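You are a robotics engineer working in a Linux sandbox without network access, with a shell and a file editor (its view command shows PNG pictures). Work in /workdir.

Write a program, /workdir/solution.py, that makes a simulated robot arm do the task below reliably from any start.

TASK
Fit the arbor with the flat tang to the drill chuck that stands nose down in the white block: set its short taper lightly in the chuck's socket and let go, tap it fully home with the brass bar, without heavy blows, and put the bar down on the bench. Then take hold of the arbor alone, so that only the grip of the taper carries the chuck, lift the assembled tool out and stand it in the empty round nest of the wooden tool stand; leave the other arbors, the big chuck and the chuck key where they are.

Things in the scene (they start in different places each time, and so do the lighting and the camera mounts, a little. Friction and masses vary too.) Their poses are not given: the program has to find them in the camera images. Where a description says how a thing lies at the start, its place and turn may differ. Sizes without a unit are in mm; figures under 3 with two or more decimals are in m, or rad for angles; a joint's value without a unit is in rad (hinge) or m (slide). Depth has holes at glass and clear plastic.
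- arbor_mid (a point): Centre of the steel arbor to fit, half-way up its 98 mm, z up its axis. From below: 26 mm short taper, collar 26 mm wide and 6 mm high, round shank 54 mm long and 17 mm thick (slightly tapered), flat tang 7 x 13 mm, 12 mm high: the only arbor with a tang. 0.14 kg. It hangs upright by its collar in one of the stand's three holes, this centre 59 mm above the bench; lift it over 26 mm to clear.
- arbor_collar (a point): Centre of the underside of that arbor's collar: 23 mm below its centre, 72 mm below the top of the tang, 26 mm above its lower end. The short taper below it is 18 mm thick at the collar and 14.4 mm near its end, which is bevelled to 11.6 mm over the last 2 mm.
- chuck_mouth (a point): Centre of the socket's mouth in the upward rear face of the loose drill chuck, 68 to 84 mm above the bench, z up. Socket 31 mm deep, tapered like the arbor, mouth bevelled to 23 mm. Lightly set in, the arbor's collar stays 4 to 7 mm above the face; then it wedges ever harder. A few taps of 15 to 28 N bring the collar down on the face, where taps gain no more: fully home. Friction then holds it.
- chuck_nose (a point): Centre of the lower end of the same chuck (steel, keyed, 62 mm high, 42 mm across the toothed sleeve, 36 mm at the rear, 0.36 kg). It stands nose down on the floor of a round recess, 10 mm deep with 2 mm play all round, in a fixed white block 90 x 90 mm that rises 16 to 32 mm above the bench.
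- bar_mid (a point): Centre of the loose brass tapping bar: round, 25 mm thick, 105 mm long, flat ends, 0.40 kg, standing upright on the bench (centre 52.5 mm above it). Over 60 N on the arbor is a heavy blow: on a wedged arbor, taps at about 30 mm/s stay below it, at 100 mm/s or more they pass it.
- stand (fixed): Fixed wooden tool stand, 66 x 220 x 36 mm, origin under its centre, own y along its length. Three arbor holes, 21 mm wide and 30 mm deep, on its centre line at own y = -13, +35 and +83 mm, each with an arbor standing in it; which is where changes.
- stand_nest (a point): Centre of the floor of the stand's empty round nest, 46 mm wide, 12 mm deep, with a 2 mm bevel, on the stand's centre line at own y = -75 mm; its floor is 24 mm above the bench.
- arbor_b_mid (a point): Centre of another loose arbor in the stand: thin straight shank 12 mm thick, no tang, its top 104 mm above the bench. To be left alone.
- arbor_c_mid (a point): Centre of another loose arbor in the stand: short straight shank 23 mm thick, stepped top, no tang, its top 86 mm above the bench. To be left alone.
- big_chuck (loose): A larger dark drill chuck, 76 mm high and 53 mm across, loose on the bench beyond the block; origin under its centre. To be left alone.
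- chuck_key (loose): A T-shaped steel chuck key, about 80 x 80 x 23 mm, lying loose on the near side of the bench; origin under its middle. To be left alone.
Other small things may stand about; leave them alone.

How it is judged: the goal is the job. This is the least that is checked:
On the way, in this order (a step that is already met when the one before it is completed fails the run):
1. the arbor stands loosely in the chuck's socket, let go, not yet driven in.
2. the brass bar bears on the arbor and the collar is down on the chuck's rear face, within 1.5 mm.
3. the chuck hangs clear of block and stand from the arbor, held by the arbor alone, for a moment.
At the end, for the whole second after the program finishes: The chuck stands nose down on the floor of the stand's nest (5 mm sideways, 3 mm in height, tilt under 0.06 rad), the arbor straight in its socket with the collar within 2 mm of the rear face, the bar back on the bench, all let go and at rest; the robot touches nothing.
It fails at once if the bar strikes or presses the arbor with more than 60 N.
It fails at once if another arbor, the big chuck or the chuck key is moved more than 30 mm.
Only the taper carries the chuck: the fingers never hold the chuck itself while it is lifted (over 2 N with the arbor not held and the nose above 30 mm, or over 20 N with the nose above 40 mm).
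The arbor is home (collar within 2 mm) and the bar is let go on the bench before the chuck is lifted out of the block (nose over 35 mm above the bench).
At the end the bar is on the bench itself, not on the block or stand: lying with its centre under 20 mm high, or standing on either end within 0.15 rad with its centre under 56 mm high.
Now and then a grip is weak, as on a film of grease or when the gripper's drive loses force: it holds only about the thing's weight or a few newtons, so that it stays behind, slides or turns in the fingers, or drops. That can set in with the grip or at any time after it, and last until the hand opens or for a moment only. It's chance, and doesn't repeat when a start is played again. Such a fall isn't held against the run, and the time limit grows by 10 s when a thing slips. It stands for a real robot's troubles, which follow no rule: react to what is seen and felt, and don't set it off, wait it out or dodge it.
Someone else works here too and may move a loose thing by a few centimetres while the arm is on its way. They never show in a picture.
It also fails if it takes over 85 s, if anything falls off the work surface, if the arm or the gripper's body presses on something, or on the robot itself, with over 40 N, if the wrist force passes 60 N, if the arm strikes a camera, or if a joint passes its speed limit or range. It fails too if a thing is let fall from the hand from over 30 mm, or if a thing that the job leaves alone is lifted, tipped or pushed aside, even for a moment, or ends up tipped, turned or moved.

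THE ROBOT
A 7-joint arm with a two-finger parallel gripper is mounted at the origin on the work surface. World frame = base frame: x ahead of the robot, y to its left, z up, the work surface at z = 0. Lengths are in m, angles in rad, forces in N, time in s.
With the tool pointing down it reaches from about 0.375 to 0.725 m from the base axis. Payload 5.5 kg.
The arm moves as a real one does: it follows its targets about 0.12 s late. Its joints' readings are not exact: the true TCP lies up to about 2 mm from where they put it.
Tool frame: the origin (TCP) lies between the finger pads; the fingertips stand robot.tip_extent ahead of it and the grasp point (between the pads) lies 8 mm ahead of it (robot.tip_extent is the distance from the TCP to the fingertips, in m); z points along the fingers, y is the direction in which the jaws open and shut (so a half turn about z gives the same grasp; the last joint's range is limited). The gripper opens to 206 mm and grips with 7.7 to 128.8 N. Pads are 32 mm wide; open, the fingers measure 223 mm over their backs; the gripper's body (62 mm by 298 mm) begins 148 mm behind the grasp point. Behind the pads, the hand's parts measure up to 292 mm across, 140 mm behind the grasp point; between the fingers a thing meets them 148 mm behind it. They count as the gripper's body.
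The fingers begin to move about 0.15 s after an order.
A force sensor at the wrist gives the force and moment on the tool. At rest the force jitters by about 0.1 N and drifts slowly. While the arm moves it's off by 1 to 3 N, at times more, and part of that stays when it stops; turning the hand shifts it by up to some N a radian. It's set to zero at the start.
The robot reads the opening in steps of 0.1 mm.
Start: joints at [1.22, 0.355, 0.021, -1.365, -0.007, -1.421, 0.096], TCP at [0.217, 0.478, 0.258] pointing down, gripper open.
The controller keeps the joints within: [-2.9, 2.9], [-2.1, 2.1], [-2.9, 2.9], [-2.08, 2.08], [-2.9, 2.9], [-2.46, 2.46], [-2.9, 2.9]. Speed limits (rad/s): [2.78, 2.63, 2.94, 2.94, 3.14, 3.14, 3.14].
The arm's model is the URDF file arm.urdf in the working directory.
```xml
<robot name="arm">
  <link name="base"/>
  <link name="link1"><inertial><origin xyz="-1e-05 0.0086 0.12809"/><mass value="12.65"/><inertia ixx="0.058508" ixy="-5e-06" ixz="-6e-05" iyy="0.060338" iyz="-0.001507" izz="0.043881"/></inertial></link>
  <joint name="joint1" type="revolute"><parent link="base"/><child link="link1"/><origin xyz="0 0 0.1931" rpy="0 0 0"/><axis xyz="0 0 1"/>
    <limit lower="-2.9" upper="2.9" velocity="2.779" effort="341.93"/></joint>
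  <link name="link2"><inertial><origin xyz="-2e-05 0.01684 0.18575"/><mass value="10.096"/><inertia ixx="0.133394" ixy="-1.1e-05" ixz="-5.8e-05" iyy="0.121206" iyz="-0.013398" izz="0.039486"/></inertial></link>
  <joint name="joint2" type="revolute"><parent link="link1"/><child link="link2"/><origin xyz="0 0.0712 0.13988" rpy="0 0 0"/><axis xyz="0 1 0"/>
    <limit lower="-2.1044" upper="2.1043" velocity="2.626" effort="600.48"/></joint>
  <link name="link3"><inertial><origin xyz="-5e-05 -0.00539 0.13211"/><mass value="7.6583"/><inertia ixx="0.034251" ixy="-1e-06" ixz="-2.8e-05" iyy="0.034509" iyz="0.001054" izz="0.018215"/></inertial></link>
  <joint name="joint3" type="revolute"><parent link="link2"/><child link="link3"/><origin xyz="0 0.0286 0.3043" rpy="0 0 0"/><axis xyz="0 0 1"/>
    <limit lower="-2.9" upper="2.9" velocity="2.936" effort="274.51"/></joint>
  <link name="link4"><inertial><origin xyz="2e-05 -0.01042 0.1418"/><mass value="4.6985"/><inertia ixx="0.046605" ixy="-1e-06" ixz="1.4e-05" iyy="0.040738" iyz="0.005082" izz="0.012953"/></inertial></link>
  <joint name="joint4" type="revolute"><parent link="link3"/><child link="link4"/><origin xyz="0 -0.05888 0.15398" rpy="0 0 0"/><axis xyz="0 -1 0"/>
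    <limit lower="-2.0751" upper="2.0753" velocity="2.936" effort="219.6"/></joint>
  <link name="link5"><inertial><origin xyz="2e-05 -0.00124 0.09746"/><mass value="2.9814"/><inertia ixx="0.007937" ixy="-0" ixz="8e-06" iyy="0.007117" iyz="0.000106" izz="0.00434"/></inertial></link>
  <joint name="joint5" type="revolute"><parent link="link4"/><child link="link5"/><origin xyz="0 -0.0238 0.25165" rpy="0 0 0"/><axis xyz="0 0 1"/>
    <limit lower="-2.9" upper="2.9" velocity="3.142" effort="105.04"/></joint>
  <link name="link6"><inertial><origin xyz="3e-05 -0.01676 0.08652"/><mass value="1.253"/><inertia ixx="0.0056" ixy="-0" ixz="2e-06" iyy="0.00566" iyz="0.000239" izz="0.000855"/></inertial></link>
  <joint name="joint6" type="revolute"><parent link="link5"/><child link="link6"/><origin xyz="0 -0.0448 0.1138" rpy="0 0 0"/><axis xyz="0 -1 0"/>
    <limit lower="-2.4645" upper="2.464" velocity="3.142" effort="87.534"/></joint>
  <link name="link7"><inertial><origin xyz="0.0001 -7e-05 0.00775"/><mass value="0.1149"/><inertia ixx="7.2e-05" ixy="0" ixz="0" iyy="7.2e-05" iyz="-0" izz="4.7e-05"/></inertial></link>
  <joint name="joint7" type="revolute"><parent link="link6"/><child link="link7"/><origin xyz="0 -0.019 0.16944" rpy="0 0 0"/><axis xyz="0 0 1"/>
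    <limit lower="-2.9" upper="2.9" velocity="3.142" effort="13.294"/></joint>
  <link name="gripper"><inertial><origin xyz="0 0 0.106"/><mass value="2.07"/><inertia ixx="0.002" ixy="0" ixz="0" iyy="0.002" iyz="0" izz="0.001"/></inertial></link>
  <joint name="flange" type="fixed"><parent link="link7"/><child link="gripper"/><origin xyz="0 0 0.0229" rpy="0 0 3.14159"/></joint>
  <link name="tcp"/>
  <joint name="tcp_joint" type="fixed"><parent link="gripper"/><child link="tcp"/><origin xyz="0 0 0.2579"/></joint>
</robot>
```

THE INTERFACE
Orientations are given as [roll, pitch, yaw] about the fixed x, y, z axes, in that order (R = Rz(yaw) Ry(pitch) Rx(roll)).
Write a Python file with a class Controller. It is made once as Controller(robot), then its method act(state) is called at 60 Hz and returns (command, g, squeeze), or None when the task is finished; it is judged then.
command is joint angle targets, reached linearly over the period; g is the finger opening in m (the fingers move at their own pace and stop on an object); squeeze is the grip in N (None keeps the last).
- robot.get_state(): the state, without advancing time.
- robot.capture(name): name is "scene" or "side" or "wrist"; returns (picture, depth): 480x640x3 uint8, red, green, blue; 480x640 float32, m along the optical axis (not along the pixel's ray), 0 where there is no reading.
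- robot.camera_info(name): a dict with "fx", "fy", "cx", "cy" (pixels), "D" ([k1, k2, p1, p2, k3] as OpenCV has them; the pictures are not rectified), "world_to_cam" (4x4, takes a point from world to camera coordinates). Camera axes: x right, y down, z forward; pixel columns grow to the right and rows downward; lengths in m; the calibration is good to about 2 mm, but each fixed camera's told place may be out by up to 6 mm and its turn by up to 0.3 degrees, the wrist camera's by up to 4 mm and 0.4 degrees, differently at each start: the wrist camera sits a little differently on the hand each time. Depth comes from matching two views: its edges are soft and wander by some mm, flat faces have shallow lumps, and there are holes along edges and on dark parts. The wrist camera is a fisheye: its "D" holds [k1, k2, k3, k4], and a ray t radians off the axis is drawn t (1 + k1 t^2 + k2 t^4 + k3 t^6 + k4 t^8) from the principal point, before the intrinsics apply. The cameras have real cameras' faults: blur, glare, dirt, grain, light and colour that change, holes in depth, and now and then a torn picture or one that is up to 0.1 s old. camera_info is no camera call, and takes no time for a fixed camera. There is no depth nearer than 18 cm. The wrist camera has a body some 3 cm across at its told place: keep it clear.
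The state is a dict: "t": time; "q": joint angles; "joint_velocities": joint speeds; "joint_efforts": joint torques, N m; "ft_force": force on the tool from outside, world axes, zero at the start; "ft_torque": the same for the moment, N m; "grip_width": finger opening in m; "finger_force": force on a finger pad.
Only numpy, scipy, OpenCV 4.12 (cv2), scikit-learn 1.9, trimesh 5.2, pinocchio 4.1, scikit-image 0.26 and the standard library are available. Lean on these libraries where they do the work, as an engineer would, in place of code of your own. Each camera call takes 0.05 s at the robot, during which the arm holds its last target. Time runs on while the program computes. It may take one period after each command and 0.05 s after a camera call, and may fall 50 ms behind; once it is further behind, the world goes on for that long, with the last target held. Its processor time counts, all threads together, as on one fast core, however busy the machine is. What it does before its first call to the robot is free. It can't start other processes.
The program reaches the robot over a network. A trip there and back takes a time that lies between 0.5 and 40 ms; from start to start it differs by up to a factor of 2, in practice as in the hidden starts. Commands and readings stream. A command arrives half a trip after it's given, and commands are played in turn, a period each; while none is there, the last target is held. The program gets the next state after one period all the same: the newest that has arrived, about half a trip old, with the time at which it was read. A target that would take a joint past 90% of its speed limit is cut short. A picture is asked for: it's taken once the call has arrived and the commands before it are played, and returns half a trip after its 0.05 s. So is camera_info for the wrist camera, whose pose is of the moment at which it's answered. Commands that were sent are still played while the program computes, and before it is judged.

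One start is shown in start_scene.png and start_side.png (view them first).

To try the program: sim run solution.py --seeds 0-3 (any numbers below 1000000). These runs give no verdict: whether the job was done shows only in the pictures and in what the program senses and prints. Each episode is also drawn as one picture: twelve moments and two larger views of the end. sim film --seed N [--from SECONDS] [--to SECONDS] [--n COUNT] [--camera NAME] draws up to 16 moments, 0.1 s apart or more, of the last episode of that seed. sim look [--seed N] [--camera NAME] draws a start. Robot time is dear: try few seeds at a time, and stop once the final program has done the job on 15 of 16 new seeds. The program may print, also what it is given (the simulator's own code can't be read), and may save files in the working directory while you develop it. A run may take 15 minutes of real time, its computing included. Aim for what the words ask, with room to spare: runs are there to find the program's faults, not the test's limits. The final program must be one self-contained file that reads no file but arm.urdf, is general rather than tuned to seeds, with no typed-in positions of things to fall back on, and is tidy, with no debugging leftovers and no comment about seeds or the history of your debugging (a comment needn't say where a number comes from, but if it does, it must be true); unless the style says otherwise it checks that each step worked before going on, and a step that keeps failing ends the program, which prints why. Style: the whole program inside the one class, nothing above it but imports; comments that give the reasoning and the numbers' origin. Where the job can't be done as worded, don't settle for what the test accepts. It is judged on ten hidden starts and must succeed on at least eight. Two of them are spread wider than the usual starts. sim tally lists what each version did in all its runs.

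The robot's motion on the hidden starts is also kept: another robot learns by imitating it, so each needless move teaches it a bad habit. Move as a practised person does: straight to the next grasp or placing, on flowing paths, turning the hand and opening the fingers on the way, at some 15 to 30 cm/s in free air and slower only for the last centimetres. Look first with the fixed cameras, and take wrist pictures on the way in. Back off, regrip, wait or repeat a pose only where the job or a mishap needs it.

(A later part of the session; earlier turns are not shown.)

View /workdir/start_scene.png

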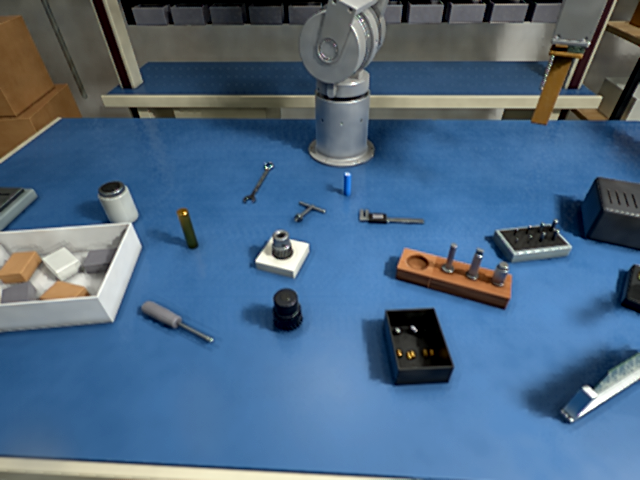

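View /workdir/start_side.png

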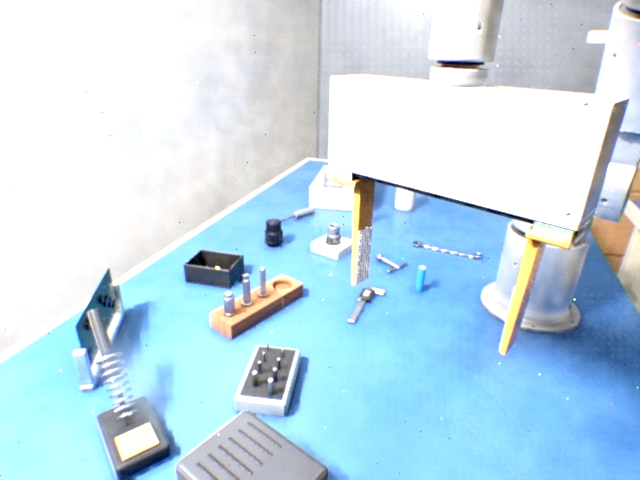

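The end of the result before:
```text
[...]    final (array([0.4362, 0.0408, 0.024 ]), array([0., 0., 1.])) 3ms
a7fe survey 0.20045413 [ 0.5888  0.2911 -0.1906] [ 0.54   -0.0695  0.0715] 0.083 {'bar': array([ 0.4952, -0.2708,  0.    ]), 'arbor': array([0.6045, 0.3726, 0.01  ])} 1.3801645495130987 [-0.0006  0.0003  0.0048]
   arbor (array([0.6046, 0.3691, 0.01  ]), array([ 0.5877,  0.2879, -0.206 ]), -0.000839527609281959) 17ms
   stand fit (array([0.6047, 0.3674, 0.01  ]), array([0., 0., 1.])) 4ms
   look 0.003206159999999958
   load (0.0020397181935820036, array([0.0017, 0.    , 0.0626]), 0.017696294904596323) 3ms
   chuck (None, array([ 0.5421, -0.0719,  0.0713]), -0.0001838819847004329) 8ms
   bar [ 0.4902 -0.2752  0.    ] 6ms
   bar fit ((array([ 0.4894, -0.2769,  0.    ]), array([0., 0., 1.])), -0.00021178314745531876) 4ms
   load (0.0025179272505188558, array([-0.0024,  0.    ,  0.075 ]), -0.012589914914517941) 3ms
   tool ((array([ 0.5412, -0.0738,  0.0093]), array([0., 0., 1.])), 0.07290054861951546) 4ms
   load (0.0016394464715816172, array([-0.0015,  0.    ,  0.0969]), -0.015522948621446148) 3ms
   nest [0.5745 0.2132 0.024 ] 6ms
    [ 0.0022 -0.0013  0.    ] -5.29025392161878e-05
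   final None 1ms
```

View /workdir/pics/t.png

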